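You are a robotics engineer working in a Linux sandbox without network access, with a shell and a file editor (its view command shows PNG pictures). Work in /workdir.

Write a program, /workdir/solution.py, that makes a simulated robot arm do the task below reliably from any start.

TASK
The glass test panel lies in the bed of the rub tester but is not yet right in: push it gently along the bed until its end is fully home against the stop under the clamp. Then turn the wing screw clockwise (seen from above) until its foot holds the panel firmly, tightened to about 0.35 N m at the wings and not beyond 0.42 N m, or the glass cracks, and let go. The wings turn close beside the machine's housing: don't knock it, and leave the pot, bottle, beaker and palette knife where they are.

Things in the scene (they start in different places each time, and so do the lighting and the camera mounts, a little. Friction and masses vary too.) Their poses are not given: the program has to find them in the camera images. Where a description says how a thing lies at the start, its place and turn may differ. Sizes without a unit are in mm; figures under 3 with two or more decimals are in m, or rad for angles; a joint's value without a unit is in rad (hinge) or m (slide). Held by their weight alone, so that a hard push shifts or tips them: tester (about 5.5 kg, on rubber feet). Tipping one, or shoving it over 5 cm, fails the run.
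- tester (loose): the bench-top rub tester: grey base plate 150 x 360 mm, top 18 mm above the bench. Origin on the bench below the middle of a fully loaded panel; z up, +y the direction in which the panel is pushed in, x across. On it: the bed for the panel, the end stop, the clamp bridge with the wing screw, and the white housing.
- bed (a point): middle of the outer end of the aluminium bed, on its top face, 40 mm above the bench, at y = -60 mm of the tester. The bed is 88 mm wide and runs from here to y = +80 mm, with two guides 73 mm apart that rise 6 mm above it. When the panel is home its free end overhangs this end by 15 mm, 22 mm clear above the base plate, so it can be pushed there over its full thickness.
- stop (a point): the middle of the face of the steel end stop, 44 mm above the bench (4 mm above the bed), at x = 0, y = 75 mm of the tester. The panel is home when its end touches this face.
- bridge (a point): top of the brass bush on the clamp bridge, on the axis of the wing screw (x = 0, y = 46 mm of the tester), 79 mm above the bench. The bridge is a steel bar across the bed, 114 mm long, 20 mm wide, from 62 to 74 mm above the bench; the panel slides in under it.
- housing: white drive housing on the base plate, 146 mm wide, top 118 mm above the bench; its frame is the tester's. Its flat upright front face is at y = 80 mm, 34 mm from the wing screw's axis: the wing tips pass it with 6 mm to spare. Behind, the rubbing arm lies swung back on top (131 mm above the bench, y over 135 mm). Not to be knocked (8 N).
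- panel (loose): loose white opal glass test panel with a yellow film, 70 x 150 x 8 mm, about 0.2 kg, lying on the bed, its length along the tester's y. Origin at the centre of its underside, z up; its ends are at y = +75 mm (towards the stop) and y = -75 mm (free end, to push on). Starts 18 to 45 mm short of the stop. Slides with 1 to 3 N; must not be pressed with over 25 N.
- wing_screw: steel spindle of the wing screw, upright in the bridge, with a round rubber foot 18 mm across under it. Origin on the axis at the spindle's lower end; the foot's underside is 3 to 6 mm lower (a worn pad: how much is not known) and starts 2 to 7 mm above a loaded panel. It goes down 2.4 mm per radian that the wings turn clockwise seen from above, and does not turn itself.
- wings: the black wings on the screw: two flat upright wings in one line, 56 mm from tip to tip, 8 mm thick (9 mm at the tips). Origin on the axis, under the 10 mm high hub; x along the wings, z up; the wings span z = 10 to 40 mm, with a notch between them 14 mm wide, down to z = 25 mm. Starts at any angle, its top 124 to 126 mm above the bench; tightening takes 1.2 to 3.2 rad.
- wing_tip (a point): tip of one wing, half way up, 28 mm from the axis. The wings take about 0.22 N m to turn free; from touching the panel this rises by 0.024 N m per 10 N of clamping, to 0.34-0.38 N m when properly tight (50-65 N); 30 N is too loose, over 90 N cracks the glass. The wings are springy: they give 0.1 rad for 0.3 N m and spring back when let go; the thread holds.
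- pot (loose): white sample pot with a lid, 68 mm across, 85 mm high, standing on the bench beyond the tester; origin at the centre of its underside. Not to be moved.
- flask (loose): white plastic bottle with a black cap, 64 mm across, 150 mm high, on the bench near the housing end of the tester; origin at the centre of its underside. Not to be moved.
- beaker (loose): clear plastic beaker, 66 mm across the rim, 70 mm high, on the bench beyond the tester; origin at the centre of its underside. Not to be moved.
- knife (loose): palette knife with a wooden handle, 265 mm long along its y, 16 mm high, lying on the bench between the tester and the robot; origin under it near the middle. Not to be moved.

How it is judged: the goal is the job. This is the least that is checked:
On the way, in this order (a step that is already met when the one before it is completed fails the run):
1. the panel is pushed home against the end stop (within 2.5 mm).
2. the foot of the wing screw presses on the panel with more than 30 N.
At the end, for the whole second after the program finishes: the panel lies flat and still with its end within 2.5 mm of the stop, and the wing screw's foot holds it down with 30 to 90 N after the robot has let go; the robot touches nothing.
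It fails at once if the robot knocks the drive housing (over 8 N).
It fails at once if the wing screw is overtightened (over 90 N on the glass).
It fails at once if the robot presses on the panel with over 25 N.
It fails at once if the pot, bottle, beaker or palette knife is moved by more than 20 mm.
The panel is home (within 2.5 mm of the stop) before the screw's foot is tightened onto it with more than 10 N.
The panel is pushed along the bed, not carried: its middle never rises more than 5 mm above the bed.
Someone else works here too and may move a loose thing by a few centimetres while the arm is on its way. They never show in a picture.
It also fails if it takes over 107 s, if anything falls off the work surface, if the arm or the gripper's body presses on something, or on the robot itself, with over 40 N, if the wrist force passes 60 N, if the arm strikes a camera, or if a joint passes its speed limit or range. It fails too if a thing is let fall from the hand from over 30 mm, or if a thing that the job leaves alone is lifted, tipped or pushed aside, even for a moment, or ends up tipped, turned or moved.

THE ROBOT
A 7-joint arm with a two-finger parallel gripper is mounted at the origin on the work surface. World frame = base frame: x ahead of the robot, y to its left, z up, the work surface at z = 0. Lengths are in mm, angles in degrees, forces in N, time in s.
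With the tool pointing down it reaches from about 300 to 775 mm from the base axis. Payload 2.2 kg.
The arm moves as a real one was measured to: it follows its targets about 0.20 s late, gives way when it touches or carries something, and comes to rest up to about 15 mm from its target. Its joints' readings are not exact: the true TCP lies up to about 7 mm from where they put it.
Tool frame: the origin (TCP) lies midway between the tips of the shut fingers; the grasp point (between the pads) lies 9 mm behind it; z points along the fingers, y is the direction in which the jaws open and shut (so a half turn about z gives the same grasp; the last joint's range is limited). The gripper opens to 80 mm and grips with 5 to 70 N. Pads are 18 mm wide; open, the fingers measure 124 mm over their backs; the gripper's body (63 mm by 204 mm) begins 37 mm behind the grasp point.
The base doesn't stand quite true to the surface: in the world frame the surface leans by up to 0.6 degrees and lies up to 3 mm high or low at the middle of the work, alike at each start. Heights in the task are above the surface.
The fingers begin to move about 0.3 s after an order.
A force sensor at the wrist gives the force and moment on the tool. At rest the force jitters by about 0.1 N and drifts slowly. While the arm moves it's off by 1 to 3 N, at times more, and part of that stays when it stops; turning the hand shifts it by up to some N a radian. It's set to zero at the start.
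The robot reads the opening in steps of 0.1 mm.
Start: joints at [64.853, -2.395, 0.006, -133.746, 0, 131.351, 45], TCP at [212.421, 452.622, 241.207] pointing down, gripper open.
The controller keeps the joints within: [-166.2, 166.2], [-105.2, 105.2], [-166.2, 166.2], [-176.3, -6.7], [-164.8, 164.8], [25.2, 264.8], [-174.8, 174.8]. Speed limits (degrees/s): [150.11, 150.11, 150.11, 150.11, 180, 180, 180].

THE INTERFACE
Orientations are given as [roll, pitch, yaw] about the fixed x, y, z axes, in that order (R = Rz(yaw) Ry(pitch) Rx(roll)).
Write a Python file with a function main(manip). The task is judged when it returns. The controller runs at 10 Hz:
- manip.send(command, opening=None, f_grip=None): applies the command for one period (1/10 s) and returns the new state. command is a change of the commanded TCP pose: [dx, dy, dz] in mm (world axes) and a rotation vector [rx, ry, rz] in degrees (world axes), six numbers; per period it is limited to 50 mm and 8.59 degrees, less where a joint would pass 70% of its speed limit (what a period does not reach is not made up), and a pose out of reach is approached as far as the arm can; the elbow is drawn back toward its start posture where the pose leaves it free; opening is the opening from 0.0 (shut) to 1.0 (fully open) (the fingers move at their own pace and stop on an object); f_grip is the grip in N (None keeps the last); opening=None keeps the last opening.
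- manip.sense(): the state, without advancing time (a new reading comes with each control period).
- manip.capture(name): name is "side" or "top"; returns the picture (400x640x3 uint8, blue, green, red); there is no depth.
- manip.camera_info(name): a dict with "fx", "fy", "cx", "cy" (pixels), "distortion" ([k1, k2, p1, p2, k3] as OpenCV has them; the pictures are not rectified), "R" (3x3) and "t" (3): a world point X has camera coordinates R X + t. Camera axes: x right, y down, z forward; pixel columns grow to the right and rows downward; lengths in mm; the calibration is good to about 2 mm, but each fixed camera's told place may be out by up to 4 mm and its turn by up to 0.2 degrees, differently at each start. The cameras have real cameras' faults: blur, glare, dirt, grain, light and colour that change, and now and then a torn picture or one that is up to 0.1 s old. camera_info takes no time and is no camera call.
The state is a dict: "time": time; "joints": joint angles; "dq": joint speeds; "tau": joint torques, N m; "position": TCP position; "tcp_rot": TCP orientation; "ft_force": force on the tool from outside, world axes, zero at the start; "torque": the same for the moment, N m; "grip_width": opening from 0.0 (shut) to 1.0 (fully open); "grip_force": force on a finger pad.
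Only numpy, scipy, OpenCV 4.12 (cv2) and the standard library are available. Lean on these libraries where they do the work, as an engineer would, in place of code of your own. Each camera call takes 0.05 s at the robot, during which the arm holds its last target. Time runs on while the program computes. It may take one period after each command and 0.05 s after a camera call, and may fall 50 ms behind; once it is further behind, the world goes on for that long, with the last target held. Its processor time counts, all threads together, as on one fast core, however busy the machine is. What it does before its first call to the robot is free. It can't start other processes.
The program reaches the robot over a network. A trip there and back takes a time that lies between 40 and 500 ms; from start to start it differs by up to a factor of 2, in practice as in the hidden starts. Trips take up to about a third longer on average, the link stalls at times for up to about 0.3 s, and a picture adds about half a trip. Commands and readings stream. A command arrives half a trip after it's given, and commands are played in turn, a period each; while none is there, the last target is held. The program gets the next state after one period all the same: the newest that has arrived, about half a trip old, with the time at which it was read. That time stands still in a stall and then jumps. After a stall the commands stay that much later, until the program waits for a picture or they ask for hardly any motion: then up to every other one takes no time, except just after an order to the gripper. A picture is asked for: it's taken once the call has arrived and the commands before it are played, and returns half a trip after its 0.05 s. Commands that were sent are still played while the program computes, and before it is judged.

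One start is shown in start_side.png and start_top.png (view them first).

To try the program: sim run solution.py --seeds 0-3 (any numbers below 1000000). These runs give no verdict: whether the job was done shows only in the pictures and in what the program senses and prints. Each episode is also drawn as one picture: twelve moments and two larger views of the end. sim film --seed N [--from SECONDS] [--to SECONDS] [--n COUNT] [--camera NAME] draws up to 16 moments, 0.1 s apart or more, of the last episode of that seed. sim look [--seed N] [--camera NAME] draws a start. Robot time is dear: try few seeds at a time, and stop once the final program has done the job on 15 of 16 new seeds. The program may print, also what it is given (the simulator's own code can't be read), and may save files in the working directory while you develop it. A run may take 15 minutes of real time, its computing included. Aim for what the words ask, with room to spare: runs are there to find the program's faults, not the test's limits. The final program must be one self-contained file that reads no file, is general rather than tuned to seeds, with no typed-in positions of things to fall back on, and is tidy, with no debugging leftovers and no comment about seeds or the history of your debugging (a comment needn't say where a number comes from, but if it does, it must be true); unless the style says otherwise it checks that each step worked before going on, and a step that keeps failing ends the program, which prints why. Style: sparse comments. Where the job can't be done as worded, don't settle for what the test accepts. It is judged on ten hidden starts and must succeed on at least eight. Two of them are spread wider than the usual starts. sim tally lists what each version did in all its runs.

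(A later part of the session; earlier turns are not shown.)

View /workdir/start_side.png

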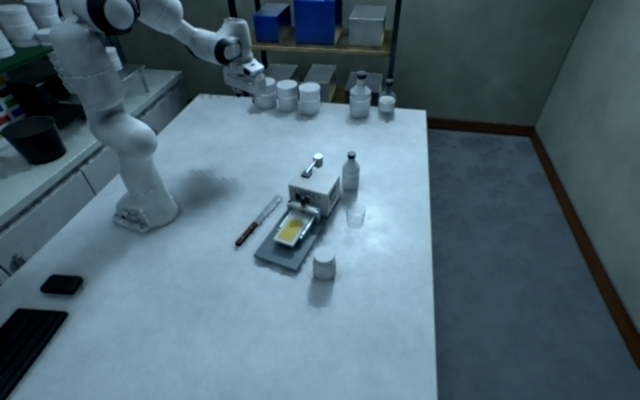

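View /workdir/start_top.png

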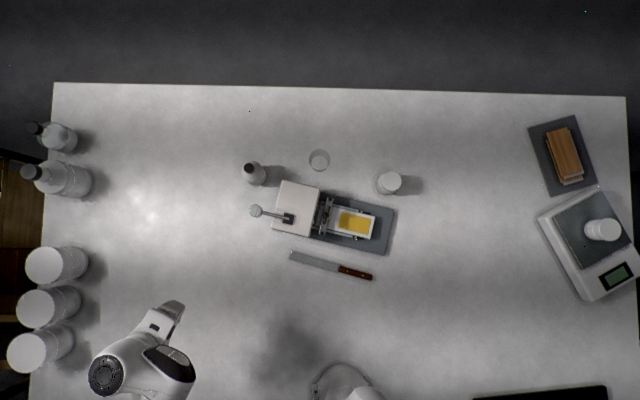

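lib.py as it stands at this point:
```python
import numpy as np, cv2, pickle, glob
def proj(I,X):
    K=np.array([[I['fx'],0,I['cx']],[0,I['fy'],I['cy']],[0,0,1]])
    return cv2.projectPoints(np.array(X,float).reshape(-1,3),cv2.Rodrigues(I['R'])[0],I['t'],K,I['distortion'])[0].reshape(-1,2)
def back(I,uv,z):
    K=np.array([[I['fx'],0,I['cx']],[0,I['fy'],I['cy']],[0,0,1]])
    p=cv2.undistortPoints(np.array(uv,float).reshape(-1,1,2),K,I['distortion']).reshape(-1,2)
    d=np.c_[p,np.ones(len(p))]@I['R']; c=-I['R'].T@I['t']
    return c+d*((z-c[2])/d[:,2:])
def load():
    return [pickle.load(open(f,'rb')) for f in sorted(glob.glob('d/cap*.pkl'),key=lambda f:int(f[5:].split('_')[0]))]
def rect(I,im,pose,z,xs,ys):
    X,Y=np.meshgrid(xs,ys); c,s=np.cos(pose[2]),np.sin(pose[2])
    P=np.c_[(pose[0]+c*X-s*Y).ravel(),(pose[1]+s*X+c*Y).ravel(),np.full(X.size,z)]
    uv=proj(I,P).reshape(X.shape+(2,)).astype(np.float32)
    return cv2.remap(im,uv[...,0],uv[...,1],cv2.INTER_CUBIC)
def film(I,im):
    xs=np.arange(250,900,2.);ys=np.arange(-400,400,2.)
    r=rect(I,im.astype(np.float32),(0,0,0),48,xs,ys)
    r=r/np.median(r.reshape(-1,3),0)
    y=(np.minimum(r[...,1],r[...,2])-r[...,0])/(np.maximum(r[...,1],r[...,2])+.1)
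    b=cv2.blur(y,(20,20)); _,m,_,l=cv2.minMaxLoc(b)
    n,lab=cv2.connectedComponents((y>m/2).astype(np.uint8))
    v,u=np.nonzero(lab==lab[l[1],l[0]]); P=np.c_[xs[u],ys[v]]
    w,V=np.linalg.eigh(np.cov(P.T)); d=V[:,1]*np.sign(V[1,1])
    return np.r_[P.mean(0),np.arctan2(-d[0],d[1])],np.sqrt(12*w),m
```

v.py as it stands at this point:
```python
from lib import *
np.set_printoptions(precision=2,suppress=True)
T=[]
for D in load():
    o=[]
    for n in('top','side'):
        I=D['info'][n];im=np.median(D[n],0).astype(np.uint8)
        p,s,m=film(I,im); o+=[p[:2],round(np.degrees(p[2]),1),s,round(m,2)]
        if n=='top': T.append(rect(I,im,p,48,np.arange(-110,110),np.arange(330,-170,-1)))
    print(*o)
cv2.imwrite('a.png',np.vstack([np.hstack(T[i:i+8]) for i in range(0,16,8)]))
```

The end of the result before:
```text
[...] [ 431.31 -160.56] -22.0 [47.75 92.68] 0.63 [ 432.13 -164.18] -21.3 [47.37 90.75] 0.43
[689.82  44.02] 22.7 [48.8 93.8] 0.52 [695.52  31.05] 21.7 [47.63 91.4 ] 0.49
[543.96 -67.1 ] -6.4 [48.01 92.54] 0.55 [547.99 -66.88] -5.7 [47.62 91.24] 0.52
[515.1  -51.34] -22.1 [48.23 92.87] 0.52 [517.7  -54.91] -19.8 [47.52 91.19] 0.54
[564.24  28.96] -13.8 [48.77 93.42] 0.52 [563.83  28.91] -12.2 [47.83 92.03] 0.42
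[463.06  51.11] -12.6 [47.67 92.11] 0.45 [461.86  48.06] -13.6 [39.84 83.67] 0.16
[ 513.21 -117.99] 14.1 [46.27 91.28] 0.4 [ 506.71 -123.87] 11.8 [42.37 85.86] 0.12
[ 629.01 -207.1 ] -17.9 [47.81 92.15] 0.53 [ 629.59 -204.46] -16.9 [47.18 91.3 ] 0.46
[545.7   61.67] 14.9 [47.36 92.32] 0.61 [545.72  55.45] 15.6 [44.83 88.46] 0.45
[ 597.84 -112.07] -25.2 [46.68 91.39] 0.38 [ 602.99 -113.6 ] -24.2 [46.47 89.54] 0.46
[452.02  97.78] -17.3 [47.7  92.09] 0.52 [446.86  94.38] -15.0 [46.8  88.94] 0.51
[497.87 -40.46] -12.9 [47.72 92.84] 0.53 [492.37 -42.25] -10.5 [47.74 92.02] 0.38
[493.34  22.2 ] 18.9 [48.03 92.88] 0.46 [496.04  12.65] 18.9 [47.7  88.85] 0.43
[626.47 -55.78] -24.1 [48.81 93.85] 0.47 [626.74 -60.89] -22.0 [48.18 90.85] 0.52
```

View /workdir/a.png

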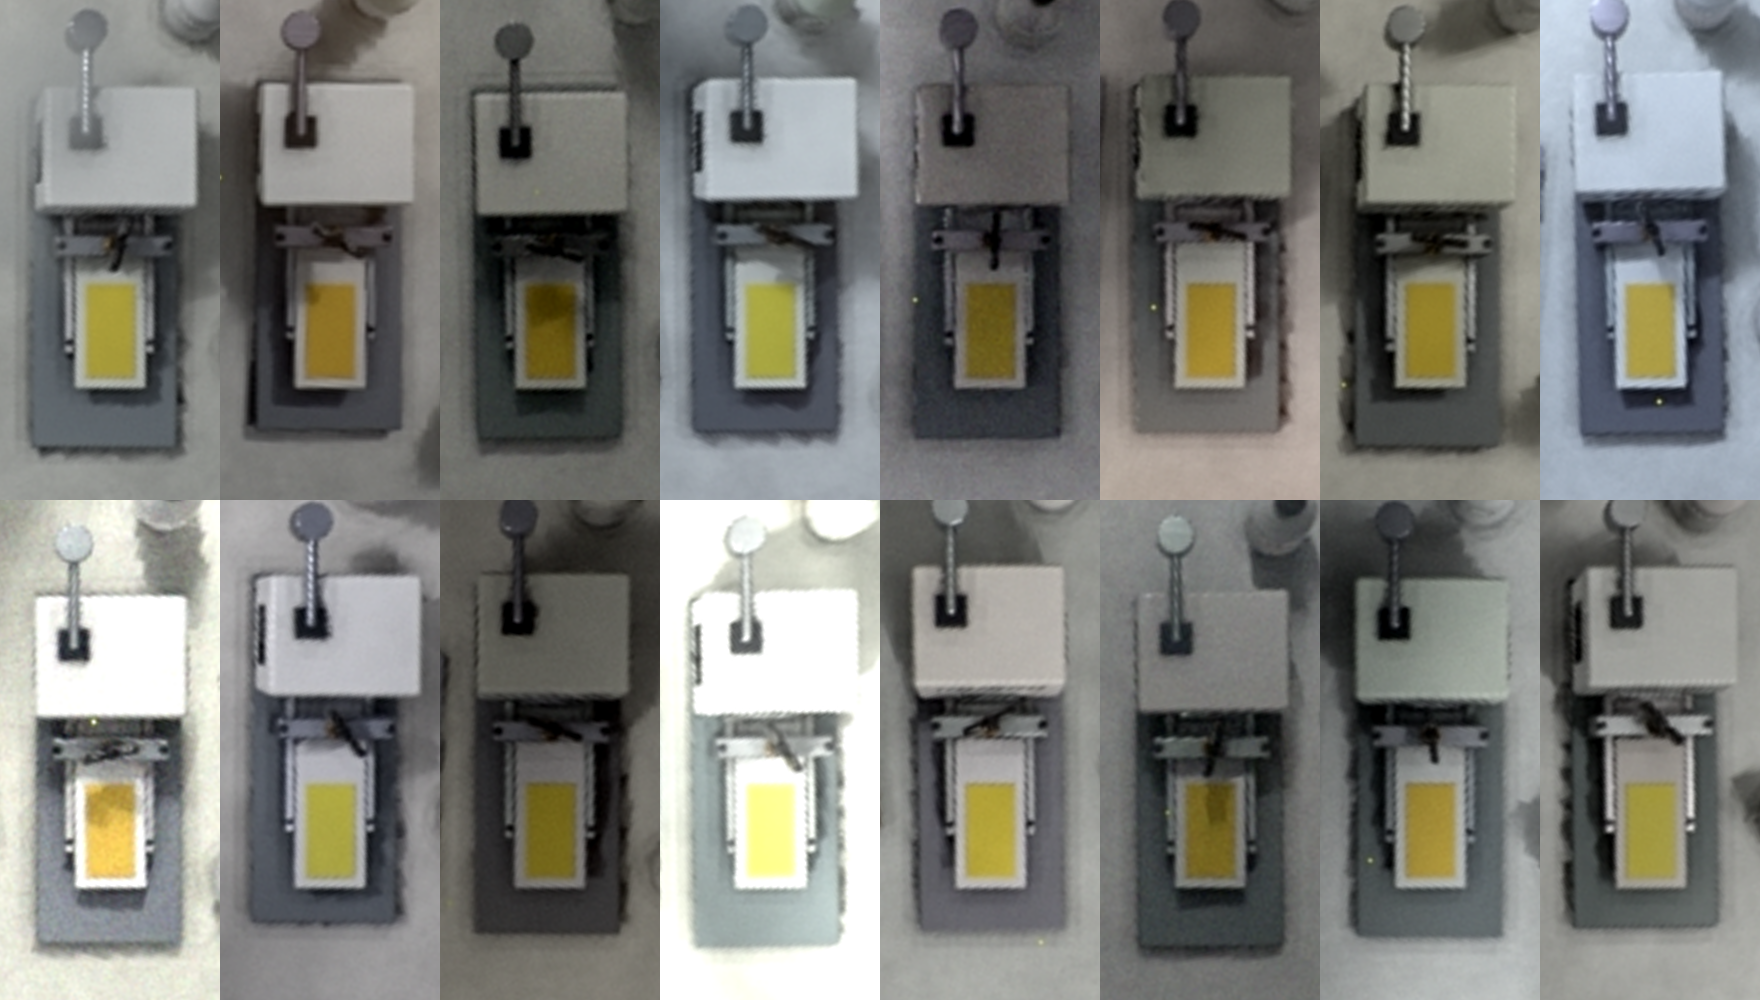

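```bash
cd /workdir; cat > fit0.py <<'E'
from lib import *
from scipy import ndimage as ni, optimize as op
np.set_printoptions(precision=2,suppress=True)
# (a,b,normal toward brighter, signed)
E=[((-70,80,118),(70,80,118),(0,1),1),((73,85,118),(73,185,118),(1,0),0),((-73,85,118),(-73,185,118),(1,0),0),
((75,-155,18),(75,20,18),(1,0),1),((-75,-155,18),(-75,20,18),(-1,0),1)]
def w(p,P):
    c,s=np.cos(p[2]),np.sin(p[2]);return np.c_[p[0]+c*P[:,0]-s*P[:,1],p[1]+s*P[:,0]+c*P[:,1],P[:,2]]
P=np.vstack([np.linspace(a,b,25) for a,b,n,s in E]);N=np.vstack([[n+(0,)]*25 for a,b,n,s in E]);S=np.repeat([e[3] for e in E],25)
acc={z:[] for z in(18,48,74,118,131)};accp=[];poses=[]
for D in load():
    I=D['info']['top'];im=np.median(D['top'],0).astype(np.float32)
    f,_,_=film(I,im); g=np.log(cv2.GaussianBlur(im.mean(2),(0,0),.6)+10)
    def sc(p):
        a=ni.map_coordinates(g,proj(I,w(p,P+2*N)).T[::-1],order=1);b=ni.map_coordinates(g,proj(I,w(p,P-2*N)).T[::-1],order=1)
        d=a-b; return -np.tanh(np.where(S,d,abs(d))*2).mean()
    d=np.array([-np.sin(f[2]),np.cos(f[2]),0])
    p=min([f+d*k for k in range(20,80)],key=sc)
    p=op.minimize(sc,p,method='Nelder-Mead',options=dict(initial_simplex=p+np.r_[[[0,0,0]],np.diag([2,2,.02])])).x
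    print(p[:2],np.degrees(p[2]-f[2]),(p-f)@d,(p-f)@[d[1],-d[0],0]); poses.append(p)
    for z in acc:
        r=rect(I,im,p,z,np.arange(-100,100,.5),np.arange(300,-200,-.5));acc[z].append(r/r.mean((0,1)))
    r=rect(I,im,f,48,np.arange(-100,100,.5),np.arange(300,-200,-.5));accp.append(r/r.mean((0,1)))
pickle.dump(poses,open('poses.pkl','wb'))
M={z:np.mean(a,0) for z,a in acc.items()};M['p']=np.mean(accp,0)
cv2.imwrite('a.png',np.hstack([M[z] for z in(18,74,118,131,'p')])*140)
from scipy.signal import find_peaks
def edges(z,xr,yr,ax):
    m=M[z][int((300-yr[1])*2):int((300-yr[0])*2),int((xr[0]+100)*2):int((xr[1]+100)*2)]
    m=m[...,0] if z=='p' else m.mean(2)
    pr=np.gradient(ni.gaussian_filter1d(m.mean(1-ax),1)); k=find_peaks(abs(pr),height=.012)[0]
    print(z,'yx'[ax],[(float(yr[1]-i/2 if ax==0 else xr[0]+i/2),round(float(pr[i]),3)) for i in k])
edges(18,(-60,60),(-199,-130),0);edges(18,(-99,99),(-150,-130),1)
edges(118,(10,60),(60,220),0);edges(118,(-99,99),(90,125),1)
edges(74,(25,45),(20,70),0);edges(74,(-70,70),(40,52),1)
edges(131,(-60,0),(138,146),1);edges(131,(-44,-38),(120,190),0)
edges('p',(-15,15),(-80,80),0);edges('p',(-60,60),(-45,-30),1)
E
python3 fit0.py
```

View /workdir/a.png

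```text
[613.64 -13.44] 1.9366292787856376 34.46338337687215 1.7586460446868895
[565.66 -93.79] -0.7046711254162928 52.13187649345324 -2.0474642182229252
[ 446.82 -121.2 ] 0.5874622120393789 42.29578285423875 -0.379096809074446
[668.96  89.71] 1.2985669348329985 50.20555914976724 -1.647834972452409
[548.32 -21.71] 0.07329634266729333 45.59209395567478 -0.7238254202575181
[535.42  -6.31] 2.053963532311965 49.364616700907696 1.9203691833873917
[570.47  68.55] -0.7940711631501243 39.92584448925101 -3.4065035725595916
[472.46  95.46] 2.330532529305651 45.32563126387315 -0.47383036723783384
[503.78 -80.73] -0.4838510648703137 38.44261214961186 -0.039251462772288394
[ 646.57 -151.23] 0.6808583434863543 58.56446377409856 -0.5044188378147123
[534.8  107.74] 0.7635469488577357 47.317659722460625 1.319342198104583
[613.59 -80.65] 2.254442521793596 35.13720354081377 0.8773837127200936
[463.16 142.25] -0.24091891813602043 45.77221774039659 -2.6160583182422585
[505.46  -4.49] 1.3543193005911185 36.75756655018527 -0.6249455437539732
[475.83  63.91] -1.1299721830076122 45.12544962485801 -3.08898237317956
[644.74  -0.11] -0.16354544751041097 58.2722607952086 -6.07353683578105
18 y [(-162.0, 0.02), (-172.0, 0.013)]
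18 x [(-77.0, -0.027), (75.5, 0.025)]
118 y [(195.0, 0.037), (80.5, -0.07)]
118 x [(-78.5, -0.018), (-73.0, 0.04), (71.5, -0.029)]
74 y [(55.0, 0.034), (36.5, -0.022)]
74 x [(-47.0, 0.026), (-6.5, -0.017), (-4.5, -0.017), (10.0, 0.018), (49.0, -0.026), (67.0, 0.022)]
131 x [(-49.5, -0.068), (-19.0, 0.063)]
131 y [(167.5, -0.026), (164.5, -0.027), (134.5, 0.057)]
p y [(69.0, 0.015), (47.0, -0.054), (-48.0, 0.063), (-57.5, -0.118), (-63.5, 0.019), (-75.0, 0.013)]
p x [(-42.5, -0.016), (-35.0, 0.101), (-25.0, -0.057), (25.5, 0.06), (35.5, -0.104), (42.0, 0.019), (51.5, 0.012)]
[ WARN:0@16.949] global loadsave.cpp:1063 imwrite_ Unsupported depth image for selected encoder is fallbacked to CV_8U.
```

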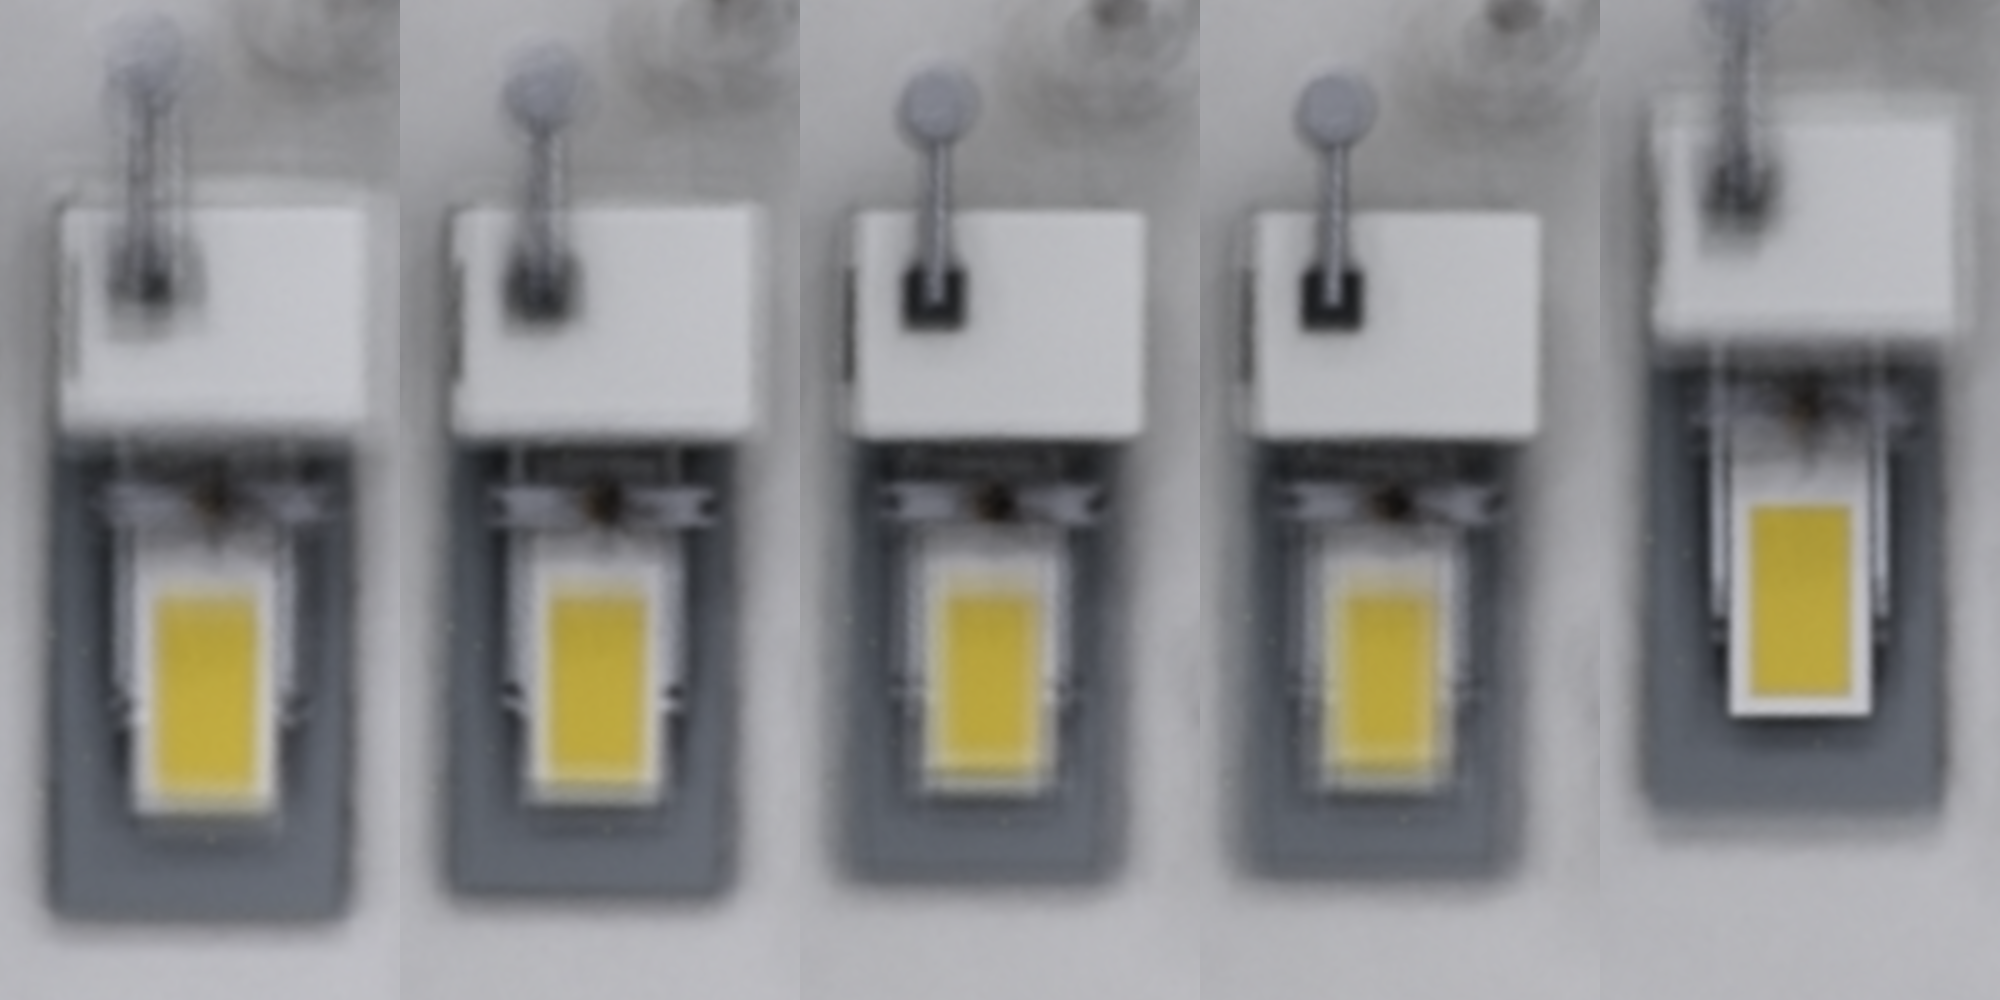

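```bash
cd /workdir; cat > vis.py <<'E'
import cv2
import numpy as np
from scipy import ndimage, optimize
from scipy.spatial.transform import Rotation

cv2.setNumThreads(1)

# Tester frame, mm.
SCREW_Y = 46.0
PANEL_END_Y = -75.0
PANEL_HALF_WIDTH = 35.0
PANEL_TOP = 48.0
FILM_Y = -17.5
WING_TOP = 125.0


class Failure(Exception):
    pass


def rot_z(angle):
    c, s = np.cos(angle), np.sin(angle)
    return np.array([[c, -s, 0.0], [s, c, 0.0], [0.0, 0.0, 1.0]])


def to_world(pose, points):
    return np.asarray(points, float) @ rot_z(pose[2]).T + [pose[0], pose[1], 0.0]


def outline(x0, x1, y0, y1, z, inside, sides):
    """Rows of [point, normal, polarity] along the chosen sides of a level rectangle."""
    ends = {"l": ((x0, y0), (x0, y1), (1, 0)), "r": ((x1, y0), (x1, y1), (-1, 0)),
            "n": ((x0, y0), (x1, y0), (0, 1)), "f": ((x0, y1), (x1, y1), (0, -1))}
    rows = []
    for side in sides:
        a, b, normal = ends[side]
        count = int(np.hypot(*np.subtract(a, b)) / 5)
        rows += [(*p, z, *normal, 0, inside) for p in np.linspace(a, b, count + 2)[1:-1]]
    return np.array(rows, float)


# Polarity: 1 is brighter inside, -1 darker inside, 0 either.
BODY_EDGES = {
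    "top": np.vstack([outline(-73, 73, 80, 195, 118, 1, "n"),
                      outline(-73, 73, 80, 195, 118, 0, "lrf"),
                      outline(-49, -19, 135, 165, 127, -1, "lrn"),
                      outline(-57, -25, 36, 56, 74, 1, "f"),
                      outline(25, 57, 36, 56, 74, 1, "f"),
                      outline(-75, 75, -160, 30, 18, -1, "lrn")]),
    "side": np.vstack([outline(-73, 73, 80, 195, 118, 0, "lrfn"),
                       outline(-49, -19, 135, 165, 127, -1, "lr"),
                       outline(-75, 75, -160, 30, 18, 0, "lrn")]),
}
PANEL_EDGES = {"top": outline(-35, 35, -75, -30, PANEL_TOP, 1, "lrn"),
               "side": outline(-35, 35, -75, -30, PANEL_TOP, 1, "lrn")}
FILM_EDGES = outline(-25, 25, FILM_Y - 47.5, FILM_Y + 47.5, PANEL_TOP, 1, "lrnf")


class View:
    """One camera's picture, with the means to sample it at world points."""

    def __init__(self, name, info, frames):
        self.name = name
        self.R, self.t = np.array(info["R"]), np.array(info["t"])
        self.K = np.array([[info["fx"], 0, info["cx"]], [0, info["fy"], info["cy"]], [0, 0, 1]])
        self.dist = np.array(info["distortion"])
        self.image = image = np.median(np.array(frames), axis=0).astype(np.float32)
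        balanced = image / np.median(image[120:280:2, 200:440:2].reshape(-1, 3), axis=0)
        b, g, r = cv2.split(cv2.GaussianBlur(balanced, (0, 0), 0.6))
        self.yellow = (np.minimum(g, r) - b) / (np.maximum(g, r) + 0.1)
        self.grey = np.log((b + g + r) / 3 + 0.08)

    def project(self, points):
        c = points @ self.R.T + self.t
        x, y = c[..., 0] / c[..., 2], c[..., 1] / c[..., 2]
        k1, k2, p1, p2, k3 = self.dist
        r2 = x * x + y * y
        k = 1 + r2 * (k1 + r2 * (k2 + r2 * k3))
        u = x * k + 2 * p1 * x * y + p2 * (r2 + 2 * x * x)
        v = y * k + 2 * p2 * x * y + p1 * (r2 + 2 * y * y)
        return np.stack([u * self.K[0, 0] + self.K[0, 2], v * self.K[1, 1] + self.K[1, 2]], -1)

    def sample(self, channel, points):
        uv = self.project(points)
        return ndimage.map_coordinates(channel, [uv[..., 1], uv[..., 0]], order=1, mode="nearest")

    def edge_score(self, channel, edges, pose, gap=0.0, gain=2.0):
        points = edges[:, :3] - [0, gap, 0]
        offset = 2 * edges[:, 3:6]
        inner, outer = self.sample(channel, to_world(pose, [points + offset, points - offset]))
        step = inner - outer
        return np.tanh(gain * np.where(edges[:, 6] == 0, abs(step), step * edges[:, 6])).sum()

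    def find_film(self):
        """Centre and heading of the best film-sized yellow patch."""
        xs, ys = np.arange(250, 860, 3.0), np.arange(-420, 420, 3.0)
        grid = np.stack(np.broadcast_arrays(xs[None], ys[:, None], PANEL_TOP), -1)
        yellow = self.sample(self.yellow, grid)
        _, peak, _, (u, v) = cv2.minMaxLoc(cv2.blur(yellow, (14, 14)))
        _, labels = cv2.connectedComponents((yellow > peak / 2).astype(np.uint8))
        points = grid[labels == labels[v, u]][:, :2]
        spread, axes = np.linalg.eigh(np.cov(points.T))
        width, length = np.sqrt(12 * spread)
        if not (35 < width < 62 and 65 < length < 112):
            return None
        along = axes[:, 1] * np.sign(axes[1, 1])
        return np.array([*points.mean(0), np.arctan2(-along[0], along[1])])

    def fit_tester(self):
        """[x, y, yaw, gap between panel and stop] as this camera sees them, or None."""
        film = self.find_film()
        if film is None:
            return None

        def unpack(p):
            return np.array([*to_world(p, [0, p[3] - FILM_Y, 0])[:2], p[2], p[3]])

        def cost(p):
            pose = unpack(p)
            return -(self.edge_score(self.grey, BODY_EDGES[self.name], pose)
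                     + self.edge_score(self.grey, PANEL_EDGES[self.name], pose, p[3])
                     + self.edge_score(self.yellow, FILM_EDGES, pose, p[3], 3.0))

        start = min((np.array([*film[:2], film[2] + turn, gap])
                     for turn in np.radians([-3, -1.5, 0, 1.5, 3]) for gap in range(-6, 70, 2)), key=cost)
        simplex = start + np.vstack([np.zeros(4), np.diag([1.5, 1.5, 0.015, 1.5])])
        fit = optimize.minimize(cost, start, method="Nelder-Mead",
                                options={"initial_simplex": simplex, "xatol": 0.03, "fatol": 0.01})
        self.fun=fit.fun
        return unpack(fit.x)

    def wing_scores(self, pose, angles):
        """How much darker than its surround the wings' silhouette is, for each angle."""
        zoom, half = 4, 18
        corner = np.round(self.project(to_world(pose, [0, SCREW_Y, WING_TOP - 15]))).astype(int) - half
        patch = self.grey[corner[1]:corner[1] + 2 * half, corner[0]:corner[0] + 2 * half]
        boxes = [np.array([(x, y, WING_TOP - z) for x in xs for y in (-4, 4) for z in zs], float)
                 for xs, zs in (((7, 28), (0, 26)), ((-28, -7), (0, 26)), ((-12, 12), (15, 32)))]
        scores = []
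        for angle in angles:
            mask = np.zeros((2 * half * zoom,) * 2, np.uint8)
            for box in boxes:
                uv = self.project(to_world(pose, box @ rot_z(angle).T + [0, SCREW_Y, 0]))
                pixels = np.round(((uv - corner + 0.5) * zoom - 0.5) * 16).astype(np.int32)
                cv2.fillConvexPoly(mask, cv2.convexHull(pixels), 255, cv2.LINE_8, 4)
            mask = cv2.resize(mask, patch.shape, interpolation=cv2.INTER_AREA).astype(np.float32) / 255
            kernel = cv2.GaussianBlur(mask, (0, 0), 2.0) - cv2.GaussianBlur(mask, (0, 0), 0.6)
            response = cv2.matchTemplate(patch, kernel[1:-1, 1:-1] / np.linalg.norm(kernel), cv2.TM_CCORR)
            scores.append(cv2.resize(response, (9, 9), interpolation=cv2.INTER_CUBIC)[2:7, 2:7].max())
        return np.array(scores)
E
cat > v.py <<'E'
from lib import *
from vis import *
import time
np.set_printoptions(precision=1,suppress=True)
T=[];A=np.radians(np.arange(0,180,3))
for D in load():
    t=time.process_time()
    V=[View(n,D['info'][n],D[n]) for n in('top','side')]
    P=[v.fit_tester() for v in V]
    S=[v.wing_scores(p,A) for v,p in zip(V,P)]
    a=A[np.argmax(S[0]+S[1])]
    print(P[0]*[1,1,57.3,1],(P[1]-P[0])*[1,1,57.3,1],np.array([v.fun for v in V]),[3*int(s.argmax()) for s in S],round(np.degrees(a)),np.array([s.max() for s in S]),round(time.process_time()-t,2))
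    r=[]
    for v,p,s in zip(V,P,S):
        c=np.round(v.project(to_world(p,[0,46,110]))).astype(int)-20
        im=v.image[c[1]:c[1]+40,c[0]:c[0]+40];im=cv2.resize(255*(im/im.max())**.7,None,fx=6,fy=6,interpolation=cv2.INTER_CUBIC).clip(0,255).astype(np.uint8)
        for x in(-28,28):
            q=(v.project(to_world(p,np.array([x,0,125])@rot_z(a).T+[0,46,0]))-c+.5)*6
            cv2.circle(im,tuple(map(int,q)),2,(0,0,255),-1)
        cv2.polylines(im,[np.c_[np.arange(60)*4,238-s*15].astype(np.int32)],False,(0,255,0))
        r.append(im)
    T.append(np.hstack(r))
cv2.imwrite('a.png',np.vstack([np.hstack(T[i:i+4]) for i in range(0,16,4)]))
E
python3 v.py
```

View /workdir/a.png

```text
[612.3 -12.7 -23.7  17.5] [-1.9 -1.  -1.6  4.2] [-125.8  -93.6] [66, 72] 69 [2.9 5.2] 0.26
[566.1 -95.4   3.5  33.5] [ 4.5 -2.5  0.5  1.6] [-164.  -125.8] [159, 144] 147 [2.9 6.7] 0.27
[ 446.5 -121.3  -21.3   25.4] [ 2.7 -1.4  0.1  3. ] [-183.9  -98.9] [171, 162] 168 [4.  4.1] 0.26
[669.   89.7  23.7  33. ] [  4.6 -12.9  -0.3   5. ] [-177.2 -106.1] [156, 165] 156 [3.2 5.2] 0.25
[546.8 -21.5  -5.2  28.6] [ 7.1 -7.8 -1.1 -3.2] [-155.8 -108.9] [87, 90] 87 [6.  5.7] 0.21
[534.3  -4.8 -20.8  32.4] [ 1.5 -8.3 -1.2 -0.9] [-133.5 -101.8] [165, 156] 162 [5.2 5.7] 0.22
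[570.9  66.2 -14.2  20.5] [ 4.5 -1.8  0.4  3.2] [-142.1  -82.4] [171, 162] 165 [2.5 2.7] 0.24
[473.3 101.6 -10.7  34.2] [ 1.7 -3.  -0.4  3.9] [-141.1  -82.5] [108, 105] 105 [2.6 2.3] 0.22
[503.8 -81.7  14.   20.8] [-6.1 -3.6  0.7  2.2] [-139.8  -94.7] [9, 174] 9 [1.9 2.8] 0.22
[ 646.3 -151.9  -17.4   40.7] [ 1.1  3.7 -0.8  2.6] [-166.4 -101.6] [120, 126] 126 [3.6 2.2] 0.21
[533.5 110.4  15.4  32.9] [  1.  -13.7   0.2  -1.8] [-180.   -94.3] [159, 144] 159 [6.2 4.9] 0.21
[613.2 -78.7 -23.7  19.5] [ 4.2 -5.8 -0.7 -1.8] [-107.5  -93.4] [120, 120] 120 [2.1 3.7] 0.2
[466.7 150.5 -17.   37.5] [ -2.1 -12.    0.9  -0.8] [-143.1  -80.1] [30, 36] 33 [3.9 7.4] 0.24
[505.4  -5.2 -11.8  18.6] [-3.4 -0.9 -0.9  5.1] [-151.8 -108.1] [72, 78] 72 [4.3 5.2] 0.23
[476.5  65.7  18.3  29.1] [  5.9 -15.8  -0.2  -0.2] [-156.4  -87.3] [102, 99] 99 [4.  3.3] 0.22
[646.5  -1.3 -23.4  40.6] [  4.5 -11.7  -0.1  -0.7] [-137.5 -114.1] [135, 132] 135 [5.8 2.8] 0.23
```

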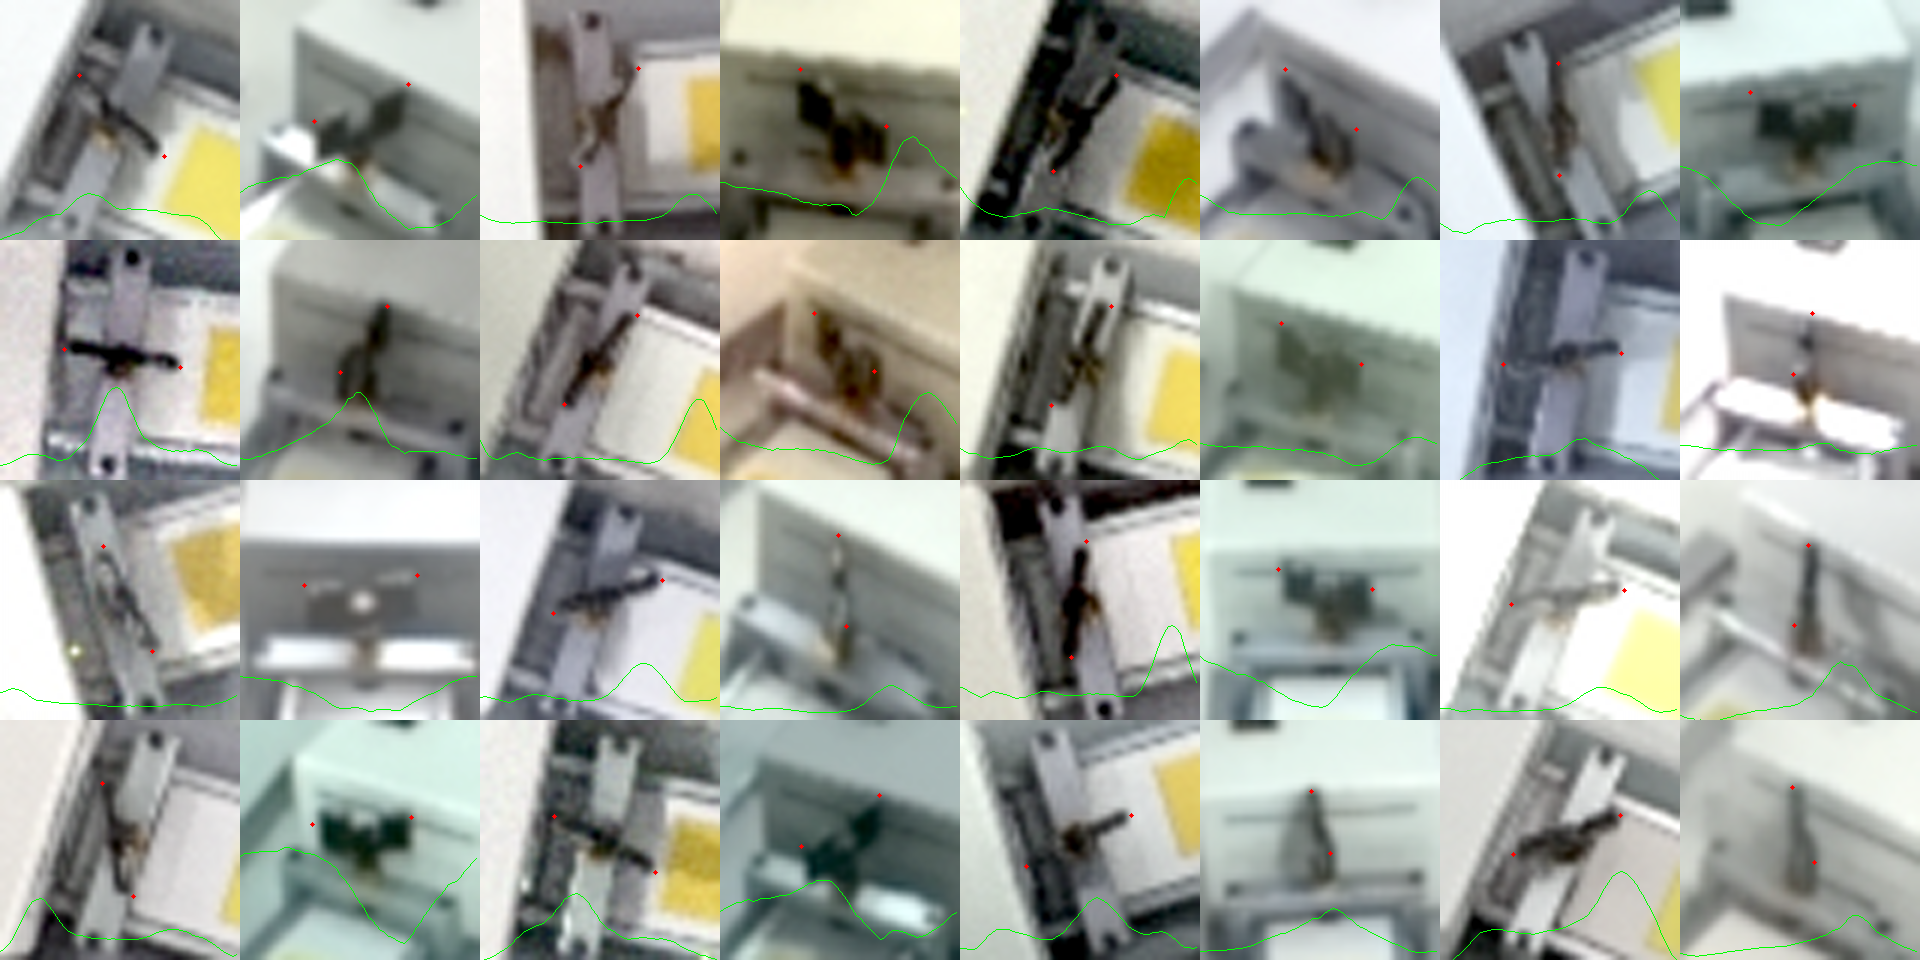

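```bash
cd /workdir; cat > e1_body.py <<'E'

import pickle
LOG=[]
class Arm:
    def __init__(s,m):
        s.m=m; s.s=m.sense(); s.cmd=np.array(s.s['position']); s.yaw=s.s['tcp_rot'][2]; s.tag=''
    def step(s,d=(0,0,0),dy=0,**k):
        s.cmd=s.cmd+d; s.yaw+=dy
        s.s=s.m.send([*d,0,0,dy],**k); LOG.append(dict(s.s,cmd=s.cmd,yaw=s.yaw,tag=s.tag))
    def move(s,p,yaw=None,v=150,**k):
        d=p-s.cmd; dy=0 if yaw is None else yaw-s.yaw
        n=int(max(np.linalg.norm(d)/v,abs(dy)/50)*15)+3
        u=np.diff((1-np.cos(np.linspace(0,np.pi,n+1)))/2)
        for a in u: s.step(d*a,dy*a,**k)
    def wait(s,n):
        for i in range(n): s.step()
    def go(s,p,**k):
        s.move(p+s.cmd-s.s['position'],**k); s.wait(8)
        for i in range(2):
            s.move(p+s.cmd-s.s['position']); s.wait(6)
    def touch(s,d,v,lim,dist):
        f0=np.array(s.s['ft_force'])
        for i in range(int(dist/v*10)):
            s.step(d*v/10)
            if (f0-s.s['ft_force'])@d>lim: break
        s.wait(12)
def main(m):
    a=Arm(m); out={}
    def look(k):
        V=View('top',m.camera_info('top'),[m.capture('top') for i in range(1)]); 
        out[k]=V.image; out[k+'s']=m.capture('side');p=V.fit_tester(); print(k,p,a.s['time']); return p
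    try:
        p=look('0'); R=rot_z(p[2]); W=lambda *x: to_world(p,x)
        a.tag='travel'; a.move(W(-40,-150,240),np.degrees(p[2])+90,v=300,opening=0); a.move(W(-40,-150,120));a.wait(8)
        p=look('1'); y=(-160-75-p[3])/2-6
        a.tag='go';a.go(W(-40,y,38))
        a.tag='z';a.touch(-R[:,2],8,4,50); z=a.s['position'][2]-18; print('z',z)
        a.tag='go';a.move(a.cmd+[0,0,20]);a.wait(6); a.go(W(0,y,41+z))
        a.tag='push';a.touch(R[:,1],8,7,100); print('push',R.T@(a.s['position']-W(0,0,0)))
        a.tag='go';a.move(a.cmd-R[:,1]*20);a.wait(5);look('2');a.move(a.cmd-R[:,0]*75);a.wait(6);a.go(W(-75,-35,36+z))
        a.tag='x';a.touch(R[:,0],8,4,50); print('x',R.T@(a.s['position']-W(0,0,0)))
        a.tag='go';a.move(a.cmd-R[:,0]*15);a.move(a.cmd+[0,0,150]);a.wait(8)
        a.tag='rot'
        for i in range(100): a.step(dy=-1.5)
        a.wait(10)
    finally:
        pickle.dump((LOG,out,p),open('/workdir/d/e1_%d.pkl'%abs(m.camera_info('top')['t'][0]),'wb'))
E
cat vis.py e1_body.py > e1.py; sim run e1.py --seeds 0-1; python3 -c "import matplotlib; print(matplotlib.__version__)"
```

```text
seed 0: ran (55.77 s)
  peaks (forces smoothed over 0.04 s; joint_speed as a share of its limit): {'wrist_N': 8.55, 'joint_speed': 0.21}
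  printed:
    0 [ 6.12268369e+02 -1.26908528e+01 -4.13231559e-01  1.75591898e+01] 0.0
    1 [ 6.13064053e+02 -1.08121381e+01 -4.12900829e-01  1.96527578e+01] 6.225
    z 0.336510866080296
    push [  0.86217057 -85.69700055  41.64880382]
    2 [ 6.13631507e+02 -1.02030942e+01 -4.11865903e-01 -1.09992173e+00] 30.125
    x [-58.22595491 -34.16423236  37.70539269]
seed 1: stopped at 7.27 s: the program stopped with an error, or used up its computing time (7.27 s)
  peaks (forces smoothed over 0.04 s; joint_speed as a share of its limit): {'wrist_N': 0.47, 'joint_speed': 0.31}
  printed:
    Traceback (most recent call last):
      File "/workdir/e1.py", line 185, in main
        p=look('1'); y=(-160-75-p[3])/2-6
                                ~^^^
    TypeError: 'NoneType' object is not subscriptable
    0 [6.69077436e+02 8.97507777e+01 4.14346054e-01 3.29985780e+01] 0.0
    1 None 6.6083
seed 0 drawn, picture: /workdir/pics/film_18_0.png
seed 1 drawn, picture: /workdir/pics/film_18_1.png
2 run
Traceback (most recent call last):
  File "<string>", line 1, in <module>
    import matplotlib; print(matplotlib.__version__)
    ^^^^^^^^^^^^^^^^^
ModuleNotFoundError: No module named 'matplotlib'
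```

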